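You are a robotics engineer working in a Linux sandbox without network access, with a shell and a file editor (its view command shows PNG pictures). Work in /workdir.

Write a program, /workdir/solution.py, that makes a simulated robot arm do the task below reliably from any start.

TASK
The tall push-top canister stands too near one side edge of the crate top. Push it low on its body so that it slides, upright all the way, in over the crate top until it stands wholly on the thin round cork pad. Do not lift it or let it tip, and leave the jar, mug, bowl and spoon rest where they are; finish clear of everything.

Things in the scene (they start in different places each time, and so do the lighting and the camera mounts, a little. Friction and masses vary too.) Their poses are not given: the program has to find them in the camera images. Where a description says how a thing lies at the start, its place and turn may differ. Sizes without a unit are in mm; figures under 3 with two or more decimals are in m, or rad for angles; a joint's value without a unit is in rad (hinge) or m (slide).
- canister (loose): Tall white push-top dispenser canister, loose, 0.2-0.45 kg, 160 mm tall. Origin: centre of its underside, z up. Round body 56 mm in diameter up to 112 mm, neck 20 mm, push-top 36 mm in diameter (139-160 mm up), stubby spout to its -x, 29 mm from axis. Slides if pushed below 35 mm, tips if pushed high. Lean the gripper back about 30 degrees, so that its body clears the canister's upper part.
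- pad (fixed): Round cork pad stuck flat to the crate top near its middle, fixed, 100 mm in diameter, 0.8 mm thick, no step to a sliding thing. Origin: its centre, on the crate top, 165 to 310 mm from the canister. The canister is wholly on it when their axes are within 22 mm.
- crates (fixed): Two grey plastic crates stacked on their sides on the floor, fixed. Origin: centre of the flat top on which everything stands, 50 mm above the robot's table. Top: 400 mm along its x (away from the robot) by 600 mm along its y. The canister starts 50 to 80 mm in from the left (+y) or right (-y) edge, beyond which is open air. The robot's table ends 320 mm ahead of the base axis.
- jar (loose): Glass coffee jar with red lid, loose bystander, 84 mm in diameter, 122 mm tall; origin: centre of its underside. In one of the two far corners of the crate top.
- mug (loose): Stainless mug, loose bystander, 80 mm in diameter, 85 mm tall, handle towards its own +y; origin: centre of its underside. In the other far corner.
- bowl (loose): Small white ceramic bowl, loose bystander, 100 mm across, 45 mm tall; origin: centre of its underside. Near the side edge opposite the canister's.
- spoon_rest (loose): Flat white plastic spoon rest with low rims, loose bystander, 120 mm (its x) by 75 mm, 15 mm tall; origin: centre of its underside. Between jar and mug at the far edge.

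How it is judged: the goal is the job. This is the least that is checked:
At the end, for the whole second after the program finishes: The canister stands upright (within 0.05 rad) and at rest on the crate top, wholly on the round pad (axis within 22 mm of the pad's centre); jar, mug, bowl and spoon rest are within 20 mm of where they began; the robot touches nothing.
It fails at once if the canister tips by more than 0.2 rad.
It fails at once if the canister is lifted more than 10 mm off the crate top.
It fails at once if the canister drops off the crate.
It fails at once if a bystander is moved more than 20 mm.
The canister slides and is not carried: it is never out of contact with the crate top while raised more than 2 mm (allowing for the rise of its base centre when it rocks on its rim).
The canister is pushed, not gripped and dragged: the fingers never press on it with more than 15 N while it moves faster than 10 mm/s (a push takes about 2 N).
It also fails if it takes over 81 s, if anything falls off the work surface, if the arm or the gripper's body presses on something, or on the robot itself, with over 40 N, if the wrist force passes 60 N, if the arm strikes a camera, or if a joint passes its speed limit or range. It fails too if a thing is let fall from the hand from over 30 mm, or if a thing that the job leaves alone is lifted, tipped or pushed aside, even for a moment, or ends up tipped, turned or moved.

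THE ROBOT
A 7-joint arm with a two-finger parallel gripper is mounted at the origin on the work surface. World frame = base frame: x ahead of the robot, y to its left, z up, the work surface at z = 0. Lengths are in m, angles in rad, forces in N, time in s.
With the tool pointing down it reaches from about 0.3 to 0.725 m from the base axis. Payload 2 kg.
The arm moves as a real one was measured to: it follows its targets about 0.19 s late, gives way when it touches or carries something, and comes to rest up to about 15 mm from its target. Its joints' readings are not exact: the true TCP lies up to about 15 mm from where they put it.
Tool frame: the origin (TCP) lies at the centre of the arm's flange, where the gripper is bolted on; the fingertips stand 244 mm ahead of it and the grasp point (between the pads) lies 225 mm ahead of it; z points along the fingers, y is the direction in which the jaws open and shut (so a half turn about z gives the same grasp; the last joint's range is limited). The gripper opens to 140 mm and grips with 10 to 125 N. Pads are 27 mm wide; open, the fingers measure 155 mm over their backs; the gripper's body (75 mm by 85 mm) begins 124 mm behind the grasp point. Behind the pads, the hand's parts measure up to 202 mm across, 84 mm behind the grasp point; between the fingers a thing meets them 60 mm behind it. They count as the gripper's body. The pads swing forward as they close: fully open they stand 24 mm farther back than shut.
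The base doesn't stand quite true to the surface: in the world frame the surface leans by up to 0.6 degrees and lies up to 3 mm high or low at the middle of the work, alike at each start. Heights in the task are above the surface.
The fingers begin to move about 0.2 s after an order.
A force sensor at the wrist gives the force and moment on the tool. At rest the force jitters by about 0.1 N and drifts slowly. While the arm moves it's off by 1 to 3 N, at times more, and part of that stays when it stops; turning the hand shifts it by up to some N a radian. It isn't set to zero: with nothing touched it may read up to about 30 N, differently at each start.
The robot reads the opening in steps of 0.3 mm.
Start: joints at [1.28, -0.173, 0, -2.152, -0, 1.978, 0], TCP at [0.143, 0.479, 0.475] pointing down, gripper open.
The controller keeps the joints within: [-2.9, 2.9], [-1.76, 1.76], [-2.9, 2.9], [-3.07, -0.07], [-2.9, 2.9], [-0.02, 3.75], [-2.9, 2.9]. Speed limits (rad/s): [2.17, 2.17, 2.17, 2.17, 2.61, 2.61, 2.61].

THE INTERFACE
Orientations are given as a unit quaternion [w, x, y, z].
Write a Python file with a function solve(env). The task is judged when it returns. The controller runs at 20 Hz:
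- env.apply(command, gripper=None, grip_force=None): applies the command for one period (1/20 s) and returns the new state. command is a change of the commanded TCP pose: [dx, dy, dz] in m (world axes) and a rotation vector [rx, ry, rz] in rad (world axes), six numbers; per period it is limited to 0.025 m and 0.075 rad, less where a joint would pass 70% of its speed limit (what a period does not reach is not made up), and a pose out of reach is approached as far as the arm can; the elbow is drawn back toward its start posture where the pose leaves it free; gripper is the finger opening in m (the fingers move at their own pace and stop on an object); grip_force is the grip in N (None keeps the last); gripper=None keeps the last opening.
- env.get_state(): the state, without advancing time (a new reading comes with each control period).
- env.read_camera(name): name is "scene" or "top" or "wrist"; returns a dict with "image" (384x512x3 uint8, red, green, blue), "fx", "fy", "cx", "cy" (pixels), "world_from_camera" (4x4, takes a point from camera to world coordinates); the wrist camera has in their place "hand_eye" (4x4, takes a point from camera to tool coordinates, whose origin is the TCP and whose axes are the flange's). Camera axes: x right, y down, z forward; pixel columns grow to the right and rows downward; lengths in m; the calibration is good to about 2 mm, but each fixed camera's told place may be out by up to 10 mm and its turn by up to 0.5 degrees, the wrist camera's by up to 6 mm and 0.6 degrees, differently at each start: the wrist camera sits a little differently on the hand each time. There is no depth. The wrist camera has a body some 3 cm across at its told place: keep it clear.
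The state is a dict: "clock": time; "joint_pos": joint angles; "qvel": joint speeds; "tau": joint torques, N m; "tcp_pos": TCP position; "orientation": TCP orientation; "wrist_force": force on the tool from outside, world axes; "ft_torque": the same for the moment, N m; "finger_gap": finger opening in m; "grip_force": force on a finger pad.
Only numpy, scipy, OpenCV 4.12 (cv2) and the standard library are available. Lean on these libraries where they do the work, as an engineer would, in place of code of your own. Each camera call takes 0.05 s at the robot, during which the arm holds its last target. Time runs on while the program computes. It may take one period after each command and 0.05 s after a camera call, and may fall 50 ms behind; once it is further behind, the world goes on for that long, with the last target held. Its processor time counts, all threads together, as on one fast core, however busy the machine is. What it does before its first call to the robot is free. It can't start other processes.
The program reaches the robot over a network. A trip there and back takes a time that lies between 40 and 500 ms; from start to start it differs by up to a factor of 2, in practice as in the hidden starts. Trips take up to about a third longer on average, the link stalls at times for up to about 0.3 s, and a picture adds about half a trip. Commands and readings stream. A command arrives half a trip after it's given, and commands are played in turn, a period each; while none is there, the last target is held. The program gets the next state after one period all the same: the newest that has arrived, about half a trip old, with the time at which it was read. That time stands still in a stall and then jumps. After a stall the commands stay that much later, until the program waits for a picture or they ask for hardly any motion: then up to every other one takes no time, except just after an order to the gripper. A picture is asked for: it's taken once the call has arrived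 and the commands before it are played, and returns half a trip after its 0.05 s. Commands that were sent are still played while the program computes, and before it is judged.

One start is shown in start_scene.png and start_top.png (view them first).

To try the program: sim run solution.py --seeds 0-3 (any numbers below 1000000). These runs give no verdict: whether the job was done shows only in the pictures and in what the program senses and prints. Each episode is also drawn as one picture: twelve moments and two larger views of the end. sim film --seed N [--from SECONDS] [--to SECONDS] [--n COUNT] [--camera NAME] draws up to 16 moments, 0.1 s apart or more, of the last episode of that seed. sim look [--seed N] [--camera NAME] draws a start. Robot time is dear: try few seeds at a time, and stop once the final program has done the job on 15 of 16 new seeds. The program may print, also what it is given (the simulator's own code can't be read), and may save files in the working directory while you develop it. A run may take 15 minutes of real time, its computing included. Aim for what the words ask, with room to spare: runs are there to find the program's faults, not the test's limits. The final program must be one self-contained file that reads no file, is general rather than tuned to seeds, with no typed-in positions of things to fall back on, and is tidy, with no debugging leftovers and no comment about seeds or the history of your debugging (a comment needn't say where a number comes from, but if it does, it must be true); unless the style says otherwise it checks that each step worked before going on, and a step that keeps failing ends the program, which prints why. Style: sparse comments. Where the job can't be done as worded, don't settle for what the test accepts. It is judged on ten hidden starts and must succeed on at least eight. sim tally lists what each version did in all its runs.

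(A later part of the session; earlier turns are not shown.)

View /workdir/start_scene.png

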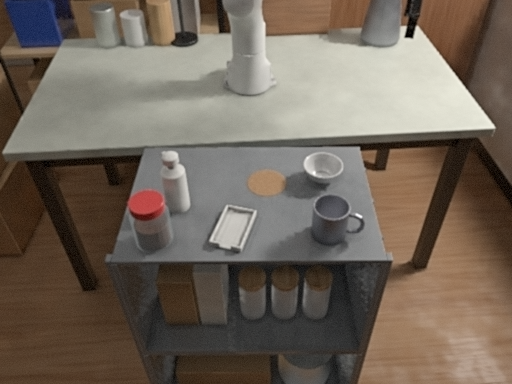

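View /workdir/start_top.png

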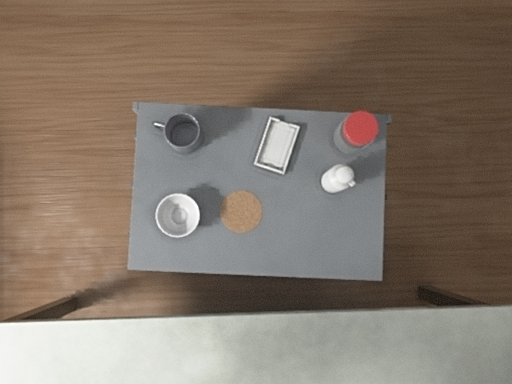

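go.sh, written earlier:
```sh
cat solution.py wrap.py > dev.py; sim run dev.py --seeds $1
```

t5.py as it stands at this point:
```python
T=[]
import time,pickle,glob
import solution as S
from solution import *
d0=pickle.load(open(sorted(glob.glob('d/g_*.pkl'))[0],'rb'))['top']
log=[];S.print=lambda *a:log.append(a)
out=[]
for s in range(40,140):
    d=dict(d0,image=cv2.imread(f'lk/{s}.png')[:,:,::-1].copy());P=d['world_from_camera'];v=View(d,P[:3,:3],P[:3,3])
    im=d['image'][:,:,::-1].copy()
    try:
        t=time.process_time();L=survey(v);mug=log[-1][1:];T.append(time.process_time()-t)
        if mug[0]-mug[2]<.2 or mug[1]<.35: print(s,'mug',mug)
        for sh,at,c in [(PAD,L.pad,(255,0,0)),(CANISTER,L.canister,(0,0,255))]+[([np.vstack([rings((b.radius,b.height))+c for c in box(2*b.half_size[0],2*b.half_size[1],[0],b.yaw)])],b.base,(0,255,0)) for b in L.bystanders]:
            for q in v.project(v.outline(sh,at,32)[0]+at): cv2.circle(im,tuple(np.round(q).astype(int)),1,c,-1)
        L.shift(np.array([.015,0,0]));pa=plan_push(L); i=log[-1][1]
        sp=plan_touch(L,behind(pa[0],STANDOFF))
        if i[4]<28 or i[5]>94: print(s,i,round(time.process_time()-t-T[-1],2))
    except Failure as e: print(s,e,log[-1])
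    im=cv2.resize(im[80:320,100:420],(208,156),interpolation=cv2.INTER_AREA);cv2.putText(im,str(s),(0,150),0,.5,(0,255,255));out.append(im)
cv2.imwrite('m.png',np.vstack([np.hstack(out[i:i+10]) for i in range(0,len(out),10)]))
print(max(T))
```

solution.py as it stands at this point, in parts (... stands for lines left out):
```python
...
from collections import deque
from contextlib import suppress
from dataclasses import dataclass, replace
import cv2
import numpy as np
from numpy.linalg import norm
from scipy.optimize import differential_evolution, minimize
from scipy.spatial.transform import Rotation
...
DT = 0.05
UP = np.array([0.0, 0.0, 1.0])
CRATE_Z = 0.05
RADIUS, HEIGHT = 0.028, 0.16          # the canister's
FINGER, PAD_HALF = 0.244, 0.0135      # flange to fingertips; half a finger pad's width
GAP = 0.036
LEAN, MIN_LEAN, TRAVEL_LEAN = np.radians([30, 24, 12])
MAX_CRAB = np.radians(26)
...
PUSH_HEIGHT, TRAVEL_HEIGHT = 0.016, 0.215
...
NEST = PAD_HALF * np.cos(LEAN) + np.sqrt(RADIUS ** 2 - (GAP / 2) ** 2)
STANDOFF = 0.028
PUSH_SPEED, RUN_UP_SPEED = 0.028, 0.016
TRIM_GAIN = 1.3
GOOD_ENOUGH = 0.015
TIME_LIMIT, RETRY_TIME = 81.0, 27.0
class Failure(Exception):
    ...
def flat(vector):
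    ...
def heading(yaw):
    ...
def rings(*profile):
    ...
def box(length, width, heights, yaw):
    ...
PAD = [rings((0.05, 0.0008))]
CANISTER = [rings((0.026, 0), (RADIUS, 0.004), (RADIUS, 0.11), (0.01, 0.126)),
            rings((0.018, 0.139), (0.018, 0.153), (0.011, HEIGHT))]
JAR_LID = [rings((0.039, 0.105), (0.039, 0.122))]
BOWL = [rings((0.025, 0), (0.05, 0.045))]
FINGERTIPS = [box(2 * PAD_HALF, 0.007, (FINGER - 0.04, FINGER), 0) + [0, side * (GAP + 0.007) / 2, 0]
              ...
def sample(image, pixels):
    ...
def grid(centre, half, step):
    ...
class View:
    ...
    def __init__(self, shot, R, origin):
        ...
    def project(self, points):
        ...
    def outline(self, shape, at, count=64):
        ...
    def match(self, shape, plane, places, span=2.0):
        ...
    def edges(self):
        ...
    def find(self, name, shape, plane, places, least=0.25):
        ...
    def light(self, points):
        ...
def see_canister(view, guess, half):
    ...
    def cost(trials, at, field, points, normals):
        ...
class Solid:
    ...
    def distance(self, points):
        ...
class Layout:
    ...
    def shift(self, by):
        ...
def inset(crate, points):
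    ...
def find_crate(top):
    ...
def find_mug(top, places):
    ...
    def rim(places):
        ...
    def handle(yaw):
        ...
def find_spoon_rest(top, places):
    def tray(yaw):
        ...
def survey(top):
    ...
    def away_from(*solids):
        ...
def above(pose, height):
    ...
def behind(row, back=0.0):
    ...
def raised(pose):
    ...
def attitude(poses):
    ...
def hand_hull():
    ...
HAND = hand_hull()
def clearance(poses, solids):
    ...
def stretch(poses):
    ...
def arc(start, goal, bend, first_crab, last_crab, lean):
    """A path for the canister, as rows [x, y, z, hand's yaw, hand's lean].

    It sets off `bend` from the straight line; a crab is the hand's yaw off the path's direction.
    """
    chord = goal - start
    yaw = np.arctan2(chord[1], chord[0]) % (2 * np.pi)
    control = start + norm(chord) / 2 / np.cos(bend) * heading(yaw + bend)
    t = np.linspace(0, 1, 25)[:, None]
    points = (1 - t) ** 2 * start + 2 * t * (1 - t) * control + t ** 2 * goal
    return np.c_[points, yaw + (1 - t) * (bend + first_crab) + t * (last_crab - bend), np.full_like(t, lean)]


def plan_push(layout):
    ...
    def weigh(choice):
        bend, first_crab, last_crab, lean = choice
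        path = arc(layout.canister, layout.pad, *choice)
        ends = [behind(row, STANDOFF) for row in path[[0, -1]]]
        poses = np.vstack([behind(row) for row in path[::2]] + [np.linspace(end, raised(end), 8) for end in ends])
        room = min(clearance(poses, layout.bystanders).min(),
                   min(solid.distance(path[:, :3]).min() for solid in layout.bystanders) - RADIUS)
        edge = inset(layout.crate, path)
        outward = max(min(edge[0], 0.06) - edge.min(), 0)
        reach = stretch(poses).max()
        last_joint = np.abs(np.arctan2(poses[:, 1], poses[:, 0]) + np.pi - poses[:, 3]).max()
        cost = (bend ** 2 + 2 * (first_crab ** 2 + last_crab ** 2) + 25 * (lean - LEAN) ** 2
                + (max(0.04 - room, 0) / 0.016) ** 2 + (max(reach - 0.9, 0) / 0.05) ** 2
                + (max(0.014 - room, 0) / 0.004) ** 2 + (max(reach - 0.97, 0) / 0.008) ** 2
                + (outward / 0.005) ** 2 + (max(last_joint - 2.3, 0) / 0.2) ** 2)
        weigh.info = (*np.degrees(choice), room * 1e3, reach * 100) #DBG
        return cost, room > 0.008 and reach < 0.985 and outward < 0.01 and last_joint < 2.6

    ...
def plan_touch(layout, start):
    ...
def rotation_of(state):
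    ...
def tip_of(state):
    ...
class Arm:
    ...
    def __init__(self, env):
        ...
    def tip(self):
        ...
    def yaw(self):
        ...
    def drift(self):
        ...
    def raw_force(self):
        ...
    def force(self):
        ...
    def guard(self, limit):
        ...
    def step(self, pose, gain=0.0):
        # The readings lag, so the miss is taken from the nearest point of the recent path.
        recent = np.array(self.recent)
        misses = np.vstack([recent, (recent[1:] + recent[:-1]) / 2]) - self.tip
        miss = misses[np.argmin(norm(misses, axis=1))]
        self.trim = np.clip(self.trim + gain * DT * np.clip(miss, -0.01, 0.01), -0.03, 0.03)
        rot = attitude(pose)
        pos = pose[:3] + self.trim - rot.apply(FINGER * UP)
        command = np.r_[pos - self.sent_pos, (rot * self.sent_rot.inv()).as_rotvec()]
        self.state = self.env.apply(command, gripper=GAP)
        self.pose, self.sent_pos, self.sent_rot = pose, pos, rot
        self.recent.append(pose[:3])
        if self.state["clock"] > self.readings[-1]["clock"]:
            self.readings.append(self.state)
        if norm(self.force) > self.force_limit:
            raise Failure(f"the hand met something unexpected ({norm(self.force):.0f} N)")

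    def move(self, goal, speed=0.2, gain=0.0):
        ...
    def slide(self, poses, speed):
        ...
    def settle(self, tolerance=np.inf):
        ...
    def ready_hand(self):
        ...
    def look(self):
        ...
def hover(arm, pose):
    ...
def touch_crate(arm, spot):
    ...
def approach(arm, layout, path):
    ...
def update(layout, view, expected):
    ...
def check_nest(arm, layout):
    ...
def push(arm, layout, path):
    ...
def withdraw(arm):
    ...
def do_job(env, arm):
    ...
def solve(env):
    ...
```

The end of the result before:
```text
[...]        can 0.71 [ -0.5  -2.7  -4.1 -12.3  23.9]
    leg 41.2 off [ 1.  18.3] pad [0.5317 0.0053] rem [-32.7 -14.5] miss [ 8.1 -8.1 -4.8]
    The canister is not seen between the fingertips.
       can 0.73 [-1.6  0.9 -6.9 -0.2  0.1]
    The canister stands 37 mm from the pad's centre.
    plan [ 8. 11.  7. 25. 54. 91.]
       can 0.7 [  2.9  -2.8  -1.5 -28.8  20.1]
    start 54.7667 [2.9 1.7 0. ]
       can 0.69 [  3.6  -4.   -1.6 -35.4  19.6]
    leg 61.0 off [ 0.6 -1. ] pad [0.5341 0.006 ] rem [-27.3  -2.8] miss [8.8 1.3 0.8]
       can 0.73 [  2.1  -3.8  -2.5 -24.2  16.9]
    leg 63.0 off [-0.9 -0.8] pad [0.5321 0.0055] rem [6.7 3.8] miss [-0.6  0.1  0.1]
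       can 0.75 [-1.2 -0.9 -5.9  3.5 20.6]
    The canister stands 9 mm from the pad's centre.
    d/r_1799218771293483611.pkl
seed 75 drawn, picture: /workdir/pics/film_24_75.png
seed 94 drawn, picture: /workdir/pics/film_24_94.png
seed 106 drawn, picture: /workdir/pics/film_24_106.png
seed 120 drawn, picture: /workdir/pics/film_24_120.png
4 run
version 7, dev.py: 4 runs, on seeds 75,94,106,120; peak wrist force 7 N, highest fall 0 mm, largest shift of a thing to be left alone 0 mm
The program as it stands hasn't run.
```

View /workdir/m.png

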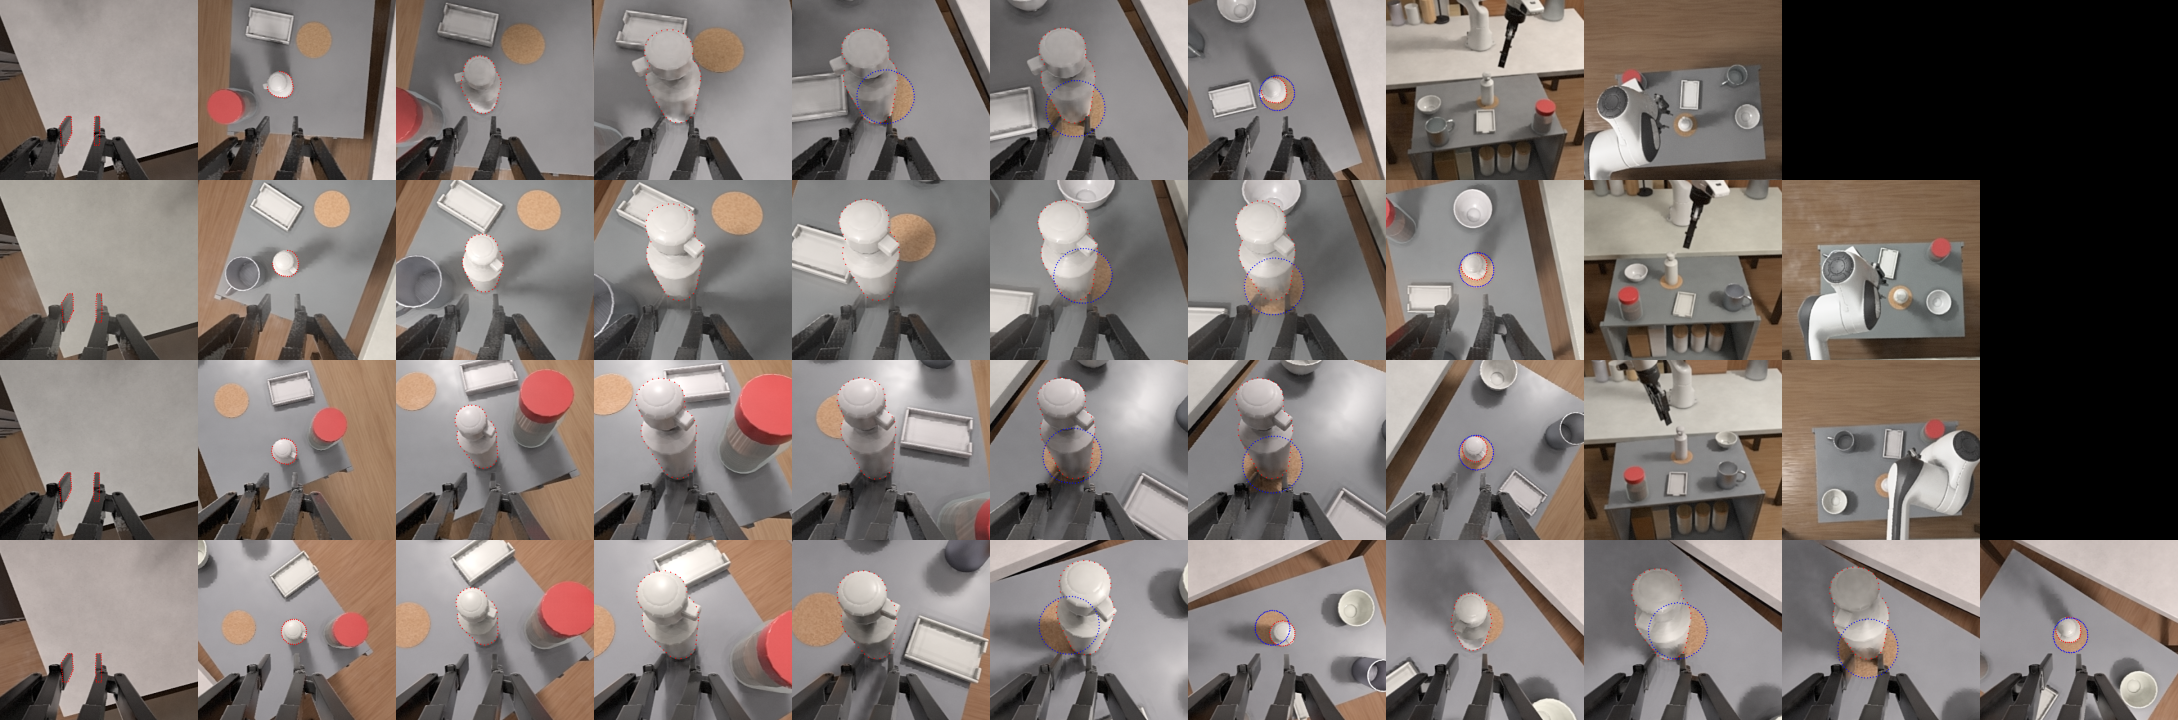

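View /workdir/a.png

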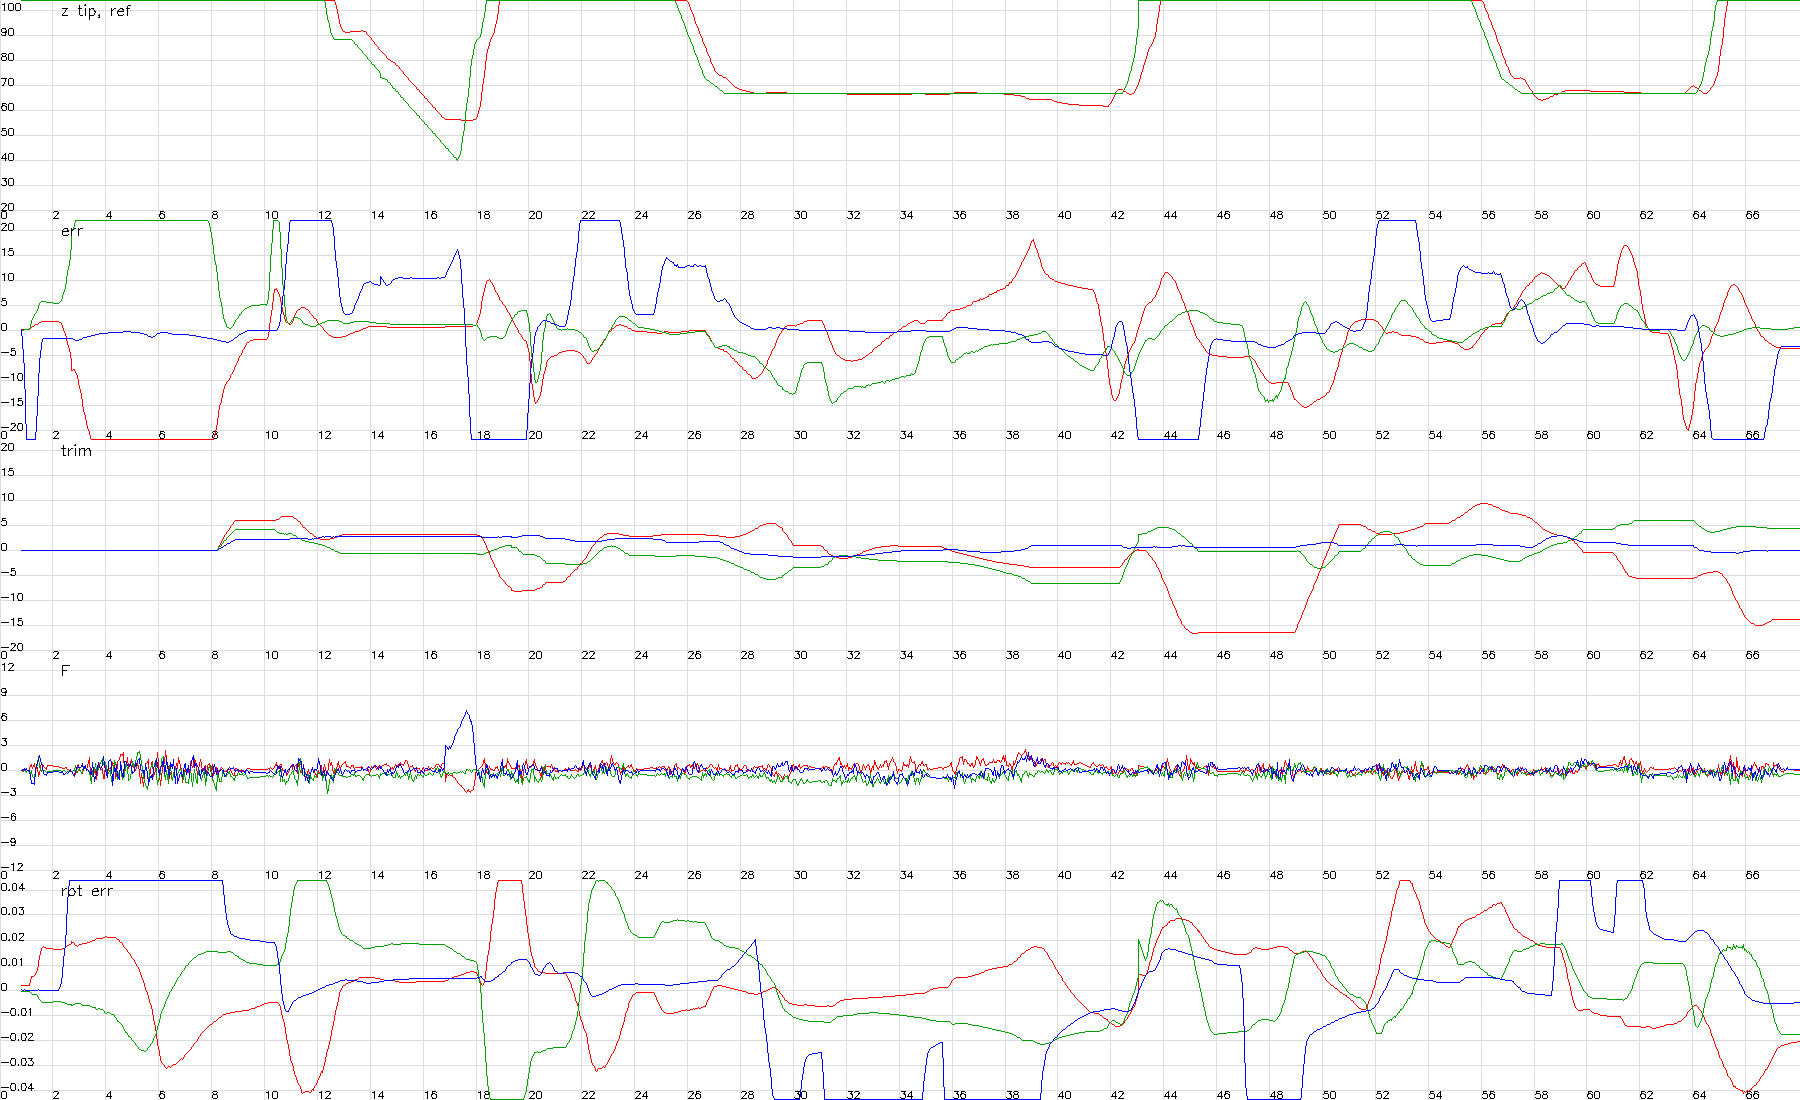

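```bash
cd /workdir; python3 - <<'E'
s=open('solution.py').read()
def rep(a,b):
    global s
    assert a in s,a
    s=s.replace(a,b)
rep("""    return np.c_[points, yaw + (1 - t) * (bend + first_crab) + t * (last_crab - bend), np.full_like(t, lean)]
""","""    tangent = yaw + np.arctan((1 - 2 * t) * np.tan(bend))
    return np.c_[points, tangent + (1 - t) * first_crab + t * last_crab, np.full_like(t, lean)]
""")
rep("""        # The readings lag, so the miss is taken from the nearest point of the recent path.
""","""        # The readings lag, so only the miss across the recent path is trimmed out.
""")
rep("""        self.trim = np.clip(""","""        travel = pose[:3] - self.pose[:3]
        miss = miss - travel * (miss @ travel) / (travel @ travel + 1e-12)
        self.trim = np.clip(""")
rep("        bend, first_crab, last_crab, lean = choice\n","        bend, first_crab, last_crab, lean = choice\n")
open('src.py','w').write(s)
E
grep -v '#DBG' src.py > solution.py; sed -i 's/cat solution.py/cat src.py/' go.sh; sed 's/import solution as S/import src as S/; s/from solution/from src/' t5.py > t6.py; OMP_NUM_THREADS=1 python3 t6.py | grep -v mug; cat solution.py; awk 'length>120' solution.py
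```

```text
47 no push is both clear of the bystanders and within reach ('plan', array([ -6., -26.,  -9.,  30.,   3.,  97.]))
53 [28. 26. 22. 30. 30. 95.] 0.17
64 [28. 26. 26. 27. 27. 90.] 0.24
66 no push is both clear of the bystanders and within reach ('plan', array([-18., -26.,  -0.,  30.,  -2.,  99.]))
75 [ 9. 25. 18. 30. 13. 91.] 0.24
78 [20. 26. 22. 28. 22. 93.] 0.21
79 [22. 26. -0. 30. 23. 97.] 0.19
85 [ 5. 26. 11. 30. 27. 94.] 0.3
94 [-59. -26. -26.  24.  12.  95.] 0.26
106 [12. 26. 20. 29. 19. 89.] 0.21
111 [23. 26. 26. 30. 21. 88.] 0.18
120 [-23. -26. -21.  30.  17.  97.] 0.21
139 [10. 26. -0. 30. 19. 96.] 0.18
1.0057501580000014
"""Slide the canister onto the cork pad, nested low between two half-open fingertips."""
from collections import deque
from contextlib import suppress
from dataclasses import dataclass, replace

import cv2
import numpy as np
from numpy.linalg import norm
from scipy.optimize import differential_evolution, minimize
from scipy.spatial.transform import Rotation

cv2.setNumThreads(1)

DT = 0.05
UP = np.array([0.0, 0.0, 1.0])
CRATE_Z = 0.05
RADIUS, HEIGHT = 0.028, 0.16          # the canister's
FINGER, PAD_HALF = 0.244, 0.0135      # flange to fingertips; half a finger pad's width
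GAP = 0.036
LEAN, MIN_LEAN, TRAVEL_LEAN = np.radians([30, 24, 12])
MAX_CRAB = np.radians(26)
# Fingertip heights above the crate top.
PUSH_HEIGHT, TRAVEL_HEIGHT = 0.016, 0.215
# How far the axis of the nested canister lies ahead of the fingertips.
NEST = PAD_HALF * np.cos(LEAN) + np.sqrt(RADIUS ** 2 - (GAP / 2) ** 2)
STANDOFF = 0.028
PUSH_SPEED, RUN_UP_SPEED = 0.028, 0.016
TRIM_GAIN = 1.3
GOOD_ENOUGH = 0.015
TIME_LIMIT, RETRY_TIME = 81.0, 27.0


class Failure(Exception):
    pass


def flat(vector):
    return vector * [1, 1, 0]


def heading(yaw):
    return np.array([np.cos(yaw), np.sin(yaw), 0.0])


# ---------------------------------------------------------------- vision

def rings(*profile):
    a = np.linspace(0, 2 * np.pi, 48, endpoint=False)
    return np.vstack([np.c_[r * np.cos(a), r * np.sin(a), np.full(a.size, z)] for r, z in profile])


def box(length, width, heights, yaw):
    corners = [(x * length, y * width, z) for x in (-0.5, 0.5) for y in (-0.5, 0.5) for z in heights]
    return Rotation.from_euler("z", yaw).apply(corners)


# A shape is a list of convex parts.
PAD = [rings((0.05, 0.0008))]
CANISTER = [rings((0.026, 0), (RADIUS, 0.004), (RADIUS, 0.11), (0.01, 0.126)),
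            rings((0.018, 0.139), (0.018, 0.153), (0.011, HEIGHT))]
JAR_LID = [rings((0.039, 0.105), (0.039, 0.122))]
BOWL = [rings((0.025, 0), (0.05, 0.045))]
FINGERTIPS = [box(2 * PAD_HALF, 0.007, (FINGER - 0.04, FINGER), 0) + [0, side * (GAP + 0.007) / 2, 0]
              for side in (-1, 1)]


def sample(image, pixels):
    xy = pixels.astype(np.float32).reshape(len(pixels), -1, 2)
    values = cv2.remap(image, xy, None, cv2.INTER_LINEAR, borderMode=cv2.BORDER_REPLICATE)
    return values.reshape(pixels.shape[:-1] + image.shape[2:])


def grid(centre, half, step):
    xs, ys = (np.arange(-h, h + step / 2, step) for h in np.broadcast_to(half, 2))
    return centre + np.stack(np.meshgrid(xs, ys, [0.0]), axis=-1).reshape(-1, 3)


class View:
    """One picture, with its camera's pose in the world."""

    def __init__(self, shot, R, origin):
        self.R, self.origin = R, origin
        self.focal = np.array([shot["fx"], shot["fy"]])
        self.centre = np.array([shot["cx"], shot["cy"]])
        self.log_rgb = np.log(cv2.GaussianBlur(shot["image"].astype(np.float32), (0, 0), 0.8) + 8)
        r, g, b = np.moveaxis(self.log_rgb, 2, 0)
        light = (r + g + b) / 3
        self.planes = {"light": light, "dark": -light, "warm": r - b, "cool": b - r, "red": r - g}

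    def project(self, points):
        c = (points - self.origin) @ self.R
        return c[..., :2] / c[..., 2:] * self.focal + self.centre

    def outline(self, shape, at, count=64):
        """Points on the shape's silhouette, relative to `at`, and their outward image normals."""
        hulls = []
        for part in shape:
            px = self.project(part + at).astype(np.float32)
            order = cv2.convexHull(px, returnPoints=False).ravel()
            order = np.r_[order, order[0]]
            arc = np.r_[0, np.cumsum(norm(np.diff(px[order], axis=0), axis=1))]
            hulls.append((part[order], px[order], arc))
        step = sum(arc[-1] for _, _, arc in hulls) / count
        points, normals = [], []
        for k, (corners, px, arc) in enumerate(hulls):
            s = np.arange(step / 2, arc[-1], step)
            i = np.searchsorted(arc, s) - 1
            t = ((s - arc[i]) / (arc[i + 1] - arc[i]))[:, None]
            edge = px[i + 1] - px[i]
            others = [hull[1] for j, hull in enumerate(hulls) if j != k]
            bare = [all(cv2.pointPolygonTest(o, tuple(p), True) < -2 for o in others) for p in px[i] + t * edge]
            points.append((corners[i] + t * (corners[i + 1] - corners[i]))[bare])
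            normals.append((edge[:, ::-1] * [1, -1] / norm(edge, axis=1, keepdims=True))[bare])
        return np.vstack(points), np.vstack(normals)

    def match(self, shape, plane, places, span=2.0):
        """Score and place of the outline with the clearest step up from outside to inside."""
        score = np.zeros(len(places))
        cells = np.floor((places - places.min(axis=0)) / 0.2) @ [1, 100, 0]
        for cell in np.unique(cells):
            mine = places[cells == cell]
            points, normals = self.outline(shape, mine.mean(axis=0))
            px = self.project(mine[:, None] + points)
            step = sample(self.planes[plane], px - span * normals) - sample(self.planes[plane], px + span * normals)
            score[cells == cell] = np.maximum(step / (0.15 + np.abs(step)), -0.1).mean(axis=1)
        return score.max(), places[np.argmax(score)]

    def edges(self):
        """Edge strength (0 to 1) times the cosine and sine of twice the edge normal's angle."""
        dx, dy = (cv2.Sobel(self.log_rgb, cv2.CV_32F, *order, scale=1 / 8) for order in ((1, 0), (0, 1)))
        field = np.dstack([np.mean(dx * dx - dy * dy, axis=2), np.mean(2 * dx * dy, axis=2)])
        return field / (0.015 ** 2 + norm(field, axis=2, keepdims=True))

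    def find(self, name, shape, plane, places, least=0.25):
        score, at = self.match(shape, plane, places) if len(places) else (0.0, None)
        if score < least:
            raise Failure(f"cannot make out the {name}")
        at = self.match(shape, plane, grid(at, 0.006, 0.0015), 1.5)[1]
        return self.match(shape, plane, grid(at, 0.002, 0.0005), 1.0)[1]

    def light(self, points):
        return sample(self.planes["light"], self.project(points))


def see_canister(view, guess, half):
    """Its base, in a wrist picture.

    Shade and glare can make it darker than the crate, so edges of either sign count.
    From so near, small errors in the camera's height and tilt show, and are fitted too.
    """
    edges = view.edges()

    def cost(trials, at, field, points, normals):
        shift, tilt = trials[:3].T, trials[3:].T @ np.eye(2, 3)
        found = sample(field, view.project(at + shift[:, None] + points + points[:, 2:] * tilt[:, None]))
        nx, ny = normals.T
        agreement = found[..., 0] * (nx * nx - ny * ny) + found[..., 1] * 2 * nx * ny
        return 20 * np.sum(tilt ** 2, axis=1) - agreement.mean(axis=1)

    places = grid(np.zeros(3), half, 0.0015)
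    upright = np.c_[places, np.zeros((len(places), 2))].T
    coarse = cost(upright, guess, cv2.GaussianBlur(edges, (0, 0), 3.0), *view.outline(CANISTER, guess))
    at = guess + places[np.argmin(coarse)]
    limits = np.array([0.01, 0.01, 0.012, 0.05, 0.05])
    fit = differential_evolution(cost, np.c_[-limits, limits], maxiter=50, seed=0, polish=False,
                                 args=(at, cv2.GaussianBlur(edges, (0, 0), 1.0), *view.outline(CANISTER, at, 96)),
                                 vectorized=True, updating="deferred")
    if -fit.fun < 0.38:
        raise Failure("cannot make out the canister standing where it should")
    return at + flat(fit.x[:3])


@dataclass(frozen=True)
class Solid:
    """An upright rectangle grown by a radius; without the rectangle, a cylinder."""
    base: np.ndarray
    height: float
    radius: float = 0.0
    half_size: tuple = (0.0, 0.0)
    yaw: float = 0.0

    def distance(self, points):
        offset = points - self.base
        local = offset @ np.c_[heading(self.yaw), heading(self.yaw + np.pi / 2)]
        beside = norm(np.maximum(np.abs(local) - self.half_size, 0), axis=-1) - self.radius
        over = offset[..., 2] - self.height
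        return np.hypot(np.maximum(beside, 0), np.maximum(over, 0)) + np.minimum(np.maximum(beside, over), 0)


@dataclass
class Layout:
    crate: np.ndarray       # corners of its top
    pad: np.ndarray
    canister: np.ndarray
    bystanders: list

    def shift(self, by):
        self.crate, self.pad, self.canister = self.crate + by, self.pad + by, self.canister + by
        self.bystanders = [replace(solid, base=solid.base + by) for solid in self.bystanders]


def inset(crate, points):
    """How far each point lies inside the crate top's edges."""
    polygon = cv2.convexHull(crate[:, :2].astype(np.float32))
    return np.array([cv2.pointPolygonTest(polygon, tuple(p), True) for p in points[:, :2]])


def find_crate(top):
    at = top.origin + top.R[:, 2] * (CRATE_Z - top.origin[2]) / top.R[2, 2]
    yaw = 0.0
    for half, step, span in ((0.16, 0.016, 6.0), (0.016, 0.004, 2.0)):
        fits = [(*top.match([box(0.4, 0.6, [0], a)], "cool", grid(at, half, step), span), a)
                for a in yaw + np.arange(-8, 9) * step * 2.5]
        score, at, yaw = max(fits, key=lambda fit: fit[0])
    if score < 0.25:
        raise Failure("cannot make out the crate top")
    return at + box(0.4, 0.6, [0], yaw)


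def find_mug(top, places):
    """Body and handle: a thin bright rim, and a bright bar that sticks out of it."""
    def rim(places):
        inner, on, outer = (top.light(places[:, None] + rings((r, 0.085))) for r in (0.033, 0.0385, 0.044))
        score = np.clip(np.minimum(on - inner, on - outer) / 0.15, -0.2, 1).mean(axis=1)
        return score.max(), places[np.argmax(score)]

    def handle(yaw):
        bar = box(0.024, 0.007, [0.072], yaw)
        return top.match([bar], "light", grid(at + 0.057 * heading(yaw), 0.002, 0.002), 1.5)[0]

    at = rim(places)[1]
    score, at = rim(grid(at, 0.005, 0.001))
    if score < 0.15:
        raise Failure("cannot make out the mug")
    yaw = max(np.arange(0, 2 * np.pi, 0.07), key=handle)
    return [Solid(at, 0.085, 0.04), Solid(at + 0.052 * heading(yaw), 0.08, 0.012, (0.014, 0.0), yaw)]


def find_spoon_rest(top, places):
    def tray(yaw):
        return [box(0.12, 0.075, (0, 0.015), yaw)]

    yaw = max(np.arange(0, np.pi, 0.12), key=lambda a: top.match(tray(a), "light", places)[0])
    return Solid(top.find("spoon rest", tray(yaw), "light", places), 0.015, 0.002, (0.06, 0.0375), yaw)


def survey(top):
    crate = find_crate(top)
    places = grid(crate.mean(axis=0), np.ptp(crate[:, :2], axis=0) / 2, 0.004)
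    places = places[inset(crate, places) > 0.01]
    white = np.median(top.light(places)) + 0.1

    def away_from(*solids):
        return places[np.all([solid.distance(places) > 0.02 for solid in solids], axis=0)]

    pad = top.find("pad", PAD, "warm", places[inset(crate, places) > 0.05])
    jar = Solid(top.find("jar", JAR_LID, "red", places), 0.122, 0.042)
    bowl = Solid(top.find("bowl", BOWL, "light", away_from(jar)), 0.045, 0.05)
    places = away_from(jar, bowl)
    rest = find_spoon_rest(top, places[top.light(places) > white])
    places = away_from(rest)
    canister = top.find("canister", CANISTER, "light", places[top.light(places + HEIGHT * UP) > white])
    mug = find_mug(top, away_from(Solid(canister, HEIGHT, RADIUS)))
    return Layout(crate, pad, canister, [jar, bowl, rest, *mug])


# ---------------------------------------------------------------- planning
# A pose is [x, y, z, yaw, lean]: the fingertips' place, the way they push, and the hand's lean back.

def above(pose, height):
    return pose + [0, 0, height, 0, 0]


def behind(row, back=0.0):
    """The pose that nests a canister at a path's row, or stands `back` from it."""
    return np.r_[row[:3] - (NEST + back) * heading(row[3]) + PUSH_HEIGHT * UP, row[3:]]


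def raised(pose):
    return np.r_[pose[:2], CRATE_Z + TRAVEL_HEIGHT, pose[3], TRAVEL_LEAN]


def attitude(poses):
    """The tool's orientation; the wrist camera is on the leading side."""
    return Rotation.from_euler("ZY", np.stack([poses[..., 3], np.pi - poses[..., 4]], axis=-1))


def hand_hull():
    stations = [0.0, 0.06, 0.101, 0.115, 0.165, 0.185, FINGER]
    half_width = [0.045, 0.07, 0.068, 0.065, 0.052, GAP / 2 + 0.012, GAP / 2 + 0.009]
    half_depth = [0.0375, 0.0375, 0.0375, 0.02, 0.02, PAD_HALF, PAD_HALF]
    return np.array([(i * np.interp(z, stations, half_depth), j * np.interp(z, stations, half_width), z - FINGER)
                     for z in np.linspace(0.06, FINGER, 14) for i in (-1, 1) for j in (-1, 0, 1)])


HAND = hand_hull()


def clearance(poses, solids):
    points = poses[:, None, :3] + HAND @ attitude(poses).as_matrix().transpose(0, 2, 1)
    return np.min([solid.distance(points) for solid in solids], axis=(0, 2))


def stretch(poses):
    """Shoulder-to-wrist distance, as a share of the straight arm's."""
    axis = attitude(poses).as_matrix()[:, :, 2]
    wrist = poses[:, :3] - (FINGER + 0.107) * axis - 0.333 * UP
    along = np.sum(wrist * axis, axis=1)
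    return np.hypot(along, np.sqrt(np.sum(wrist ** 2, axis=1) - along ** 2) - 0.088) / 0.719


def arc(start, goal, bend, first_crab, last_crab, lean):
    """A path for the canister, as rows [x, y, z, hand's yaw, hand's lean].

    It sets off `bend` from the straight line; a crab is the hand's yaw off the path's direction.
    """
    chord = goal - start
    yaw = np.arctan2(chord[1], chord[0]) % (2 * np.pi)
    control = start + norm(chord) / 2 / np.cos(bend) * heading(yaw + bend)
    t = np.linspace(0, 1, 25)[:, None]
    points = (1 - t) ** 2 * start + 2 * t * (1 - t) * control + t ** 2 * goal
    tangent = yaw + np.arctan((1 - 2 * t) * np.tan(bend))
    return np.c_[points, tangent + (1 - t) * first_crab + t * last_crab, np.full_like(t, lean)]


def plan_push(layout):
    """The plainest path that keeps hand and canister clear, on the crate, and within reach."""
    def weigh(choice):
        bend, first_crab, last_crab, lean = choice
        path = arc(layout.canister, layout.pad, *choice)
        ends = [behind(row, STANDOFF) for row in path[[0, -1]]]
        poses = np.vstack([behind(row) for row in path[::2]] + [np.linspace(end, raised(end), 8) for end in ends])
        room = min(clearance(poses, layout.bystanders).min(),
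                   min(solid.distance(path[:, :3]).min() for solid in layout.bystanders) - RADIUS)
        edge = inset(layout.crate, path)
        outward = max(min(edge[0], 0.06) - edge.min(), 0)
        reach = stretch(poses).max()
        last_joint = np.abs(np.arctan2(poses[:, 1], poses[:, 0]) + np.pi - poses[:, 3]).max()
        cost = (bend ** 2 + 2 * (first_crab ** 2 + last_crab ** 2) + 25 * (lean - LEAN) ** 2
                + (max(0.04 - room, 0) / 0.016) ** 2 + (max(reach - 0.9, 0) / 0.05) ** 2
                + (max(0.014 - room, 0) / 0.004) ** 2 + (max(reach - 0.97, 0) / 0.008) ** 2
                + (outward / 0.005) ** 2 + (max(last_joint - 2.3, 0) / 0.2) ** 2)
        return cost, room > 0.008 and reach < 0.985 and outward < 0.01 and last_joint < 2.6

    bounds = [(-1.1, 1.1), (-MAX_CRAB, MAX_CRAB), (-MAX_CRAB, MAX_CRAB), (MIN_LEAN, LEAN)]
    guesses = [(bend, crab, crab, LEAN) for bend in np.linspace(-1, 1, 11) for crab in (-MAX_CRAB, 0, MAX_CRAB)]
    best = min(guesses, key=lambda choice: weigh(choice)[0])
    best = minimize(lambda choice: weigh(choice)[0], best, method="SLSQP", bounds=bounds,
                    options={"eps": 0.002, "ftol": 0.001, "maxiter": 20}).x
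    if not weigh(best)[1]:
        raise Failure("no push is both clear of the bystanders and within reach")
    return arc(layout.canister, layout.pad, *best)


def plan_touch(layout, start):
    """The pose over a free spot of the crate top that is nearest to the push's start."""
    spots = grid(start[:3], 0.25, 0.0125)
    spots = spots[inset(layout.crate, spots) > 0.04]
    poses = np.c_[spots, np.tile(start[3:], (len(spots), 1))]
    solids = layout.bystanders + [Solid(layout.canister, HEIGHT, RADIUS)]
    free = stretch(poses) < max(0.92, stretch(start[None])[0])
    for share in np.linspace(-0.05, 1, 7):
        if free.any():
            free[free] = clearance(poses[free] + share * (raised(start) - start), solids) > 0.03
    if not free.any():
        raise Failure("there is no free spot to feel the crate top's height")
    return min(poses[free], key=lambda pose: norm(pose[:3] - start[:3]))


# ---------------------------------------------------------------- motion

def rotation_of(state):
    return Rotation.from_quat(np.roll(state["orientation"], -1))


def tip_of(state):
    return state["tcp_pos"] + rotation_of(state).apply(FINGER * UP)


class Arm:
    """Streams poses, and slowly trims out the distance by which the fingertips miss them."""

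    def __init__(self, env):
        self.env = env
        self.state = env.get_state()
        self.readings = deque([self.state], maxlen=5)
        self.sent_pos, self.sent_rot = self.state["tcp_pos"], rotation_of(self.state)
        self.pose = np.r_[self.tip, self.yaw, 0.0]
        self.recent = deque([self.pose[:3]], maxlen=24)
        self.trim = np.zeros(3)
        self.camera_shift = np.zeros(3)
        self.guard(20.0)

    @property
    def tip(self):
        return tip_of(self.state)

    @property
    def yaw(self):
        across = rotation_of(self.state).as_matrix()[:, 1]
        return np.arctan2(-across[0], across[1]) % (2 * np.pi)

    @property
    def drift(self):
        """The fingertips' movement over the last few readings."""
        return self.tip - tip_of(self.readings[0])

    @property
    def raw_force(self):
        return np.mean([state["wrist_force"] for state in self.readings], axis=0)

    @property
    def force(self):
        return self.raw_force - self.force_zero

    def guard(self, limit):
        """From here on, fail if the wrist force changes by more than the limit."""
        self.force_zero, self.force_limit = self.raw_force, limit

    def step(self, pose, gain=0.0):
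        # The readings lag, so only the miss across the recent path is trimmed out.
        recent = np.array(self.recent)
        misses = np.vstack([recent, (recent[1:] + recent[:-1]) / 2]) - self.tip
        miss = misses[np.argmin(norm(misses, axis=1))]
        travel = pose[:3] - self.pose[:3]
        miss = miss - travel * (miss @ travel) / (travel @ travel + 1e-12)
        self.trim = np.clip(self.trim + gain * DT * np.clip(miss, -0.01, 0.01), -0.03, 0.03)
        rot = attitude(pose)
        pos = pose[:3] + self.trim - rot.apply(FINGER * UP)
        command = np.r_[pos - self.sent_pos, (rot * self.sent_rot.inv()).as_rotvec()]
        self.state = self.env.apply(command, gripper=GAP)
        self.pose, self.sent_pos, self.sent_rot = pose, pos, rot
        self.recent.append(pose[:3])
        if self.state["clock"] > self.readings[-1]["clock"]:
            self.readings.append(self.state)
        if norm(self.force) > self.force_limit:
            raise Failure(f"the hand met something unexpected ({norm(self.force):.0f} N)")

    def move(self, goal, speed=0.2, gain=0.0):
        start = self.pose
        duration = 1.5 * max(norm(goal[:3] - start[:3]) / speed, norm(goal[3:] - start[3:]) / 0.9, 0.2)
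        for t in np.linspace(0, 1, int(duration / DT) + 2)[1:]:
            self.step(start + (3 - 2 * t) * t * t * (goal - start), gain)

    def slide(self, poses, speed):
        poses = np.vstack([self.pose, poses])
        steps = np.diff(poses, axis=0)
        times = np.r_[0, np.cumsum(np.maximum(norm(steps[:, :3], axis=1) / speed, np.abs(steps[:, 3]) / 0.25))]
        for t in np.linspace(0, times[-1], int(times[-1] / DT) + 2)[1:]:
            self.step(np.array([np.interp(t, times, column) for column in poses.T]), TRIM_GAIN)

    def settle(self, tolerance=np.inf):
        """Hold the pose until the fingertips stand still, and near enough to it."""
        for n in range(60):
            far = norm(self.tip - self.pose[:3]) > tolerance
            if n >= 12 and not far and norm(self.drift) < 0.0008:
                return
            self.step(self.pose, TRIM_GAIN if far and n < 45 else 0.0)
        if norm(self.tip - self.pose[:3]) > 0.025:
            raise Failure("the arm does not reach its target")

    def ready_hand(self):
        """Set the finger gap, and correct the wrist camera's place by where it sees the fingertips."""
        self.move(above(self.pose, 0.04))
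        for _ in range(80):
            if all(abs(state["finger_gap"] - GAP) < 0.001 for state in self.readings):
                break
            self.step(self.pose)
        else:
            raise Failure("the fingers do not reach their gap")
        shot = self.env.read_camera("wrist")
        mount = np.asarray(shot["hand_eye"])
        view = View(shot, mount[:3, :3], mount[:3, 3])
        self.camera_shift = -view.find("fingertips", FINGERTIPS, "dark", grid(np.zeros(3), 0.012, 0.001))

    def look(self):
        shot = self.env.read_camera("wrist")
        self.step(self.pose)
        R, mount = rotation_of(self.state).as_matrix(), np.asarray(shot["hand_eye"])
        return View(shot, R @ mount[:3, :3], self.state["tcp_pos"] + R @ (mount[:3, 3] + self.camera_shift))


# ---------------------------------------------------------------- the job

def hover(arm, pose):
    arm.move(raised(pose), speed=0.3)
    arm.settle(0.008)
    arm.guard(15.0)


def touch_crate(arm, spot):
    """The crate top's height by the arm's own readings."""
    arm.move(raised(spot))
    arm.move(above(spot, 0.022), speed=0.12, gain=TRIM_GAIN)
    arm.settle(0.006)
    arm.guard(30.0)
    while arm.force[2] < 3.5 or arm.drift[2] < -0.0008:
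        if arm.pose[2] < spot[2] - 0.06:
            raise Failure("the fingertips do not meet the crate top")
        arm.step(above(arm.pose, -0.012 * DT))
    height = arm.tip[2] - PAD_HALF * np.sin(spot[4])
    if abs(height - CRATE_Z) > 0.025:
        raise Failure("the fingertips met something other than the crate top")
    arm.move(above(spot, 0.022), speed=0.1)
    return height


def approach(arm, layout, path):
    """Come down behind the canister; returns the path, corrected by the view from there."""
    start = behind(path[0], STANDOFF)
    arm.move(0.7 * start + 0.3 * raised(start), speed=0.09, gain=TRIM_GAIN)
    arm.settle(0.006)
    shift = see_canister(arm.look(), layout.canister, 0.015) - layout.canister
    layout.shift(shift)
    path = path + np.r_[shift, 0, 0]
    arm.guard(12.0)
    arm.slide([above(behind(path[0], STANDOFF), 0.006)], PUSH_SPEED)
    arm.slide([behind(path[0], STANDOFF - 0.01), behind(path[0])], RUN_UP_SPEED)
    return path


def update(layout, view, expected):
    layout.canister = expected
    layout.canister = see_canister(view, expected, 0.03)
    # Farther out, the canister may hide most of the pad.
    if norm(layout.pad - layout.canister) < 0.05:
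        layout.pad = view.find("pad", PAD, "warm", grid(layout.pad, 0.024, 0.002), least=0.12)


def check_nest(arm, layout):
    """Stop, update the layout from the wrist camera, and tell whether the canister is still nested."""
    arm.settle()
    view = arm.look()
    nest = flat(arm.tip + NEST * heading(arm.yaw)) + layout.pad[2] * UP
    try:
        update(layout, view, nest)
    except Failure as reason:
        print(f"From close up: {reason}.")
        return False
    return norm(layout.canister - nest) < 0.014


def push(arm, layout, path):
    """Push along the path in legs, re-aiming between them."""
    along = np.r_[0, np.cumsum(norm(np.diff(path[:, :3], axis=0), axis=1))]
    legs = int(np.ceil(max(along[-1] - 0.055, 0) / 0.11))
    marks = np.linspace(min(0.025, along[-1] / 2), max(along[-1] - 0.03, along[-1] / 2), legs + 1)
    first = 0
    for last in np.unique(np.r_[np.searchsorted(along, marks), len(path) - 1]):
        arm.slide([behind(row) for row in path[first:last + 1]], PUSH_SPEED if first else RUN_UP_SPEED)
        if not check_nest(arm, layout):
            print("The canister is not seen between the fingertips.")
            return
        first = last + 1
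        # The trim takes out a sideways miss, so the new aim leaves that part to it.
        across = heading(path[last, 3] + np.pi / 2)
        sideways = ((arm.tip - arm.pose[:3]) @ across) * across
        correction = (layout.pad - layout.canister + sideways) - (path[-1, :3] - path[last, :3])
        path[first:, :3] += np.linspace(0, 1, len(path) - last)[1:, None] * correction
    for _ in range(2):
        rest = layout.pad - layout.canister
        if rest @ heading(arm.yaw) < max(0.004, 0.7 * norm(rest)):
            return
        arm.slide([arm.pose + np.r_[rest, 0, 0]], RUN_UP_SPEED)
        if not check_nest(arm, layout):
            return


def withdraw(arm):
    """Back off from the canister, then rise clear of everything."""
    arm.guard(35.0)
    arm.move(arm.pose - np.r_[STANDOFF * heading(arm.pose[3]), 0, 0], speed=0.04)
    arm.move(raised(arm.pose), speed=0.1, gain=TRIM_GAIN)
    arm.settle()


def do_job(env, arm):
    shot = env.read_camera("top")
    pose = np.asarray(shot["world_from_camera"])
    layout = survey(View(shot, pose[:3, :3], pose[:3, 3]))
    start = behind(plan_push(layout)[0], STANDOFF)
    arm.ready_hand()

    # Bring the layout into the frame of the arm's own readings.
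    hover(arm, start)
    shift = see_canister(arm.look(), layout.canister, 0.04) - layout.canister
    layout.shift(shift)
    spot = plan_touch(layout, start + np.r_[shift, 0, 0])
    layout.shift((touch_crate(arm, spot) - layout.pad[2]) * UP)
    arm.move(raised(spot), speed=0.15, gain=TRIM_GAIN)

    for _ in range(3):
        path = plan_push(layout)
        hover(arm, behind(path[0], STANDOFF))
        push(arm, layout, approach(arm, layout, path))
        withdraw(arm)
        update(layout, arm.look(), layout.canister)
        error = norm(layout.pad - layout.canister)
        print(f"The canister stands {error * 1000:.0f} mm from the pad's centre.")
        if error < GOOD_ENOUGH:
            return
        if arm.state["clock"] + RETRY_TIME + error / PUSH_SPEED > TIME_LIMIT:
            raise Failure("no time is left for another push")
    raise Failure("the canister keeps missing the middle of the pad")


def solve(env):
    arm = Arm(env)
    try:
        do_job(env, arm)
    except Failure as reason:
        print(f"Stopped: {reason}.")
        if arm.pose[2] < CRATE_Z + HEIGHT:
            with suppress(Failure):
                withdraw(arm)
```

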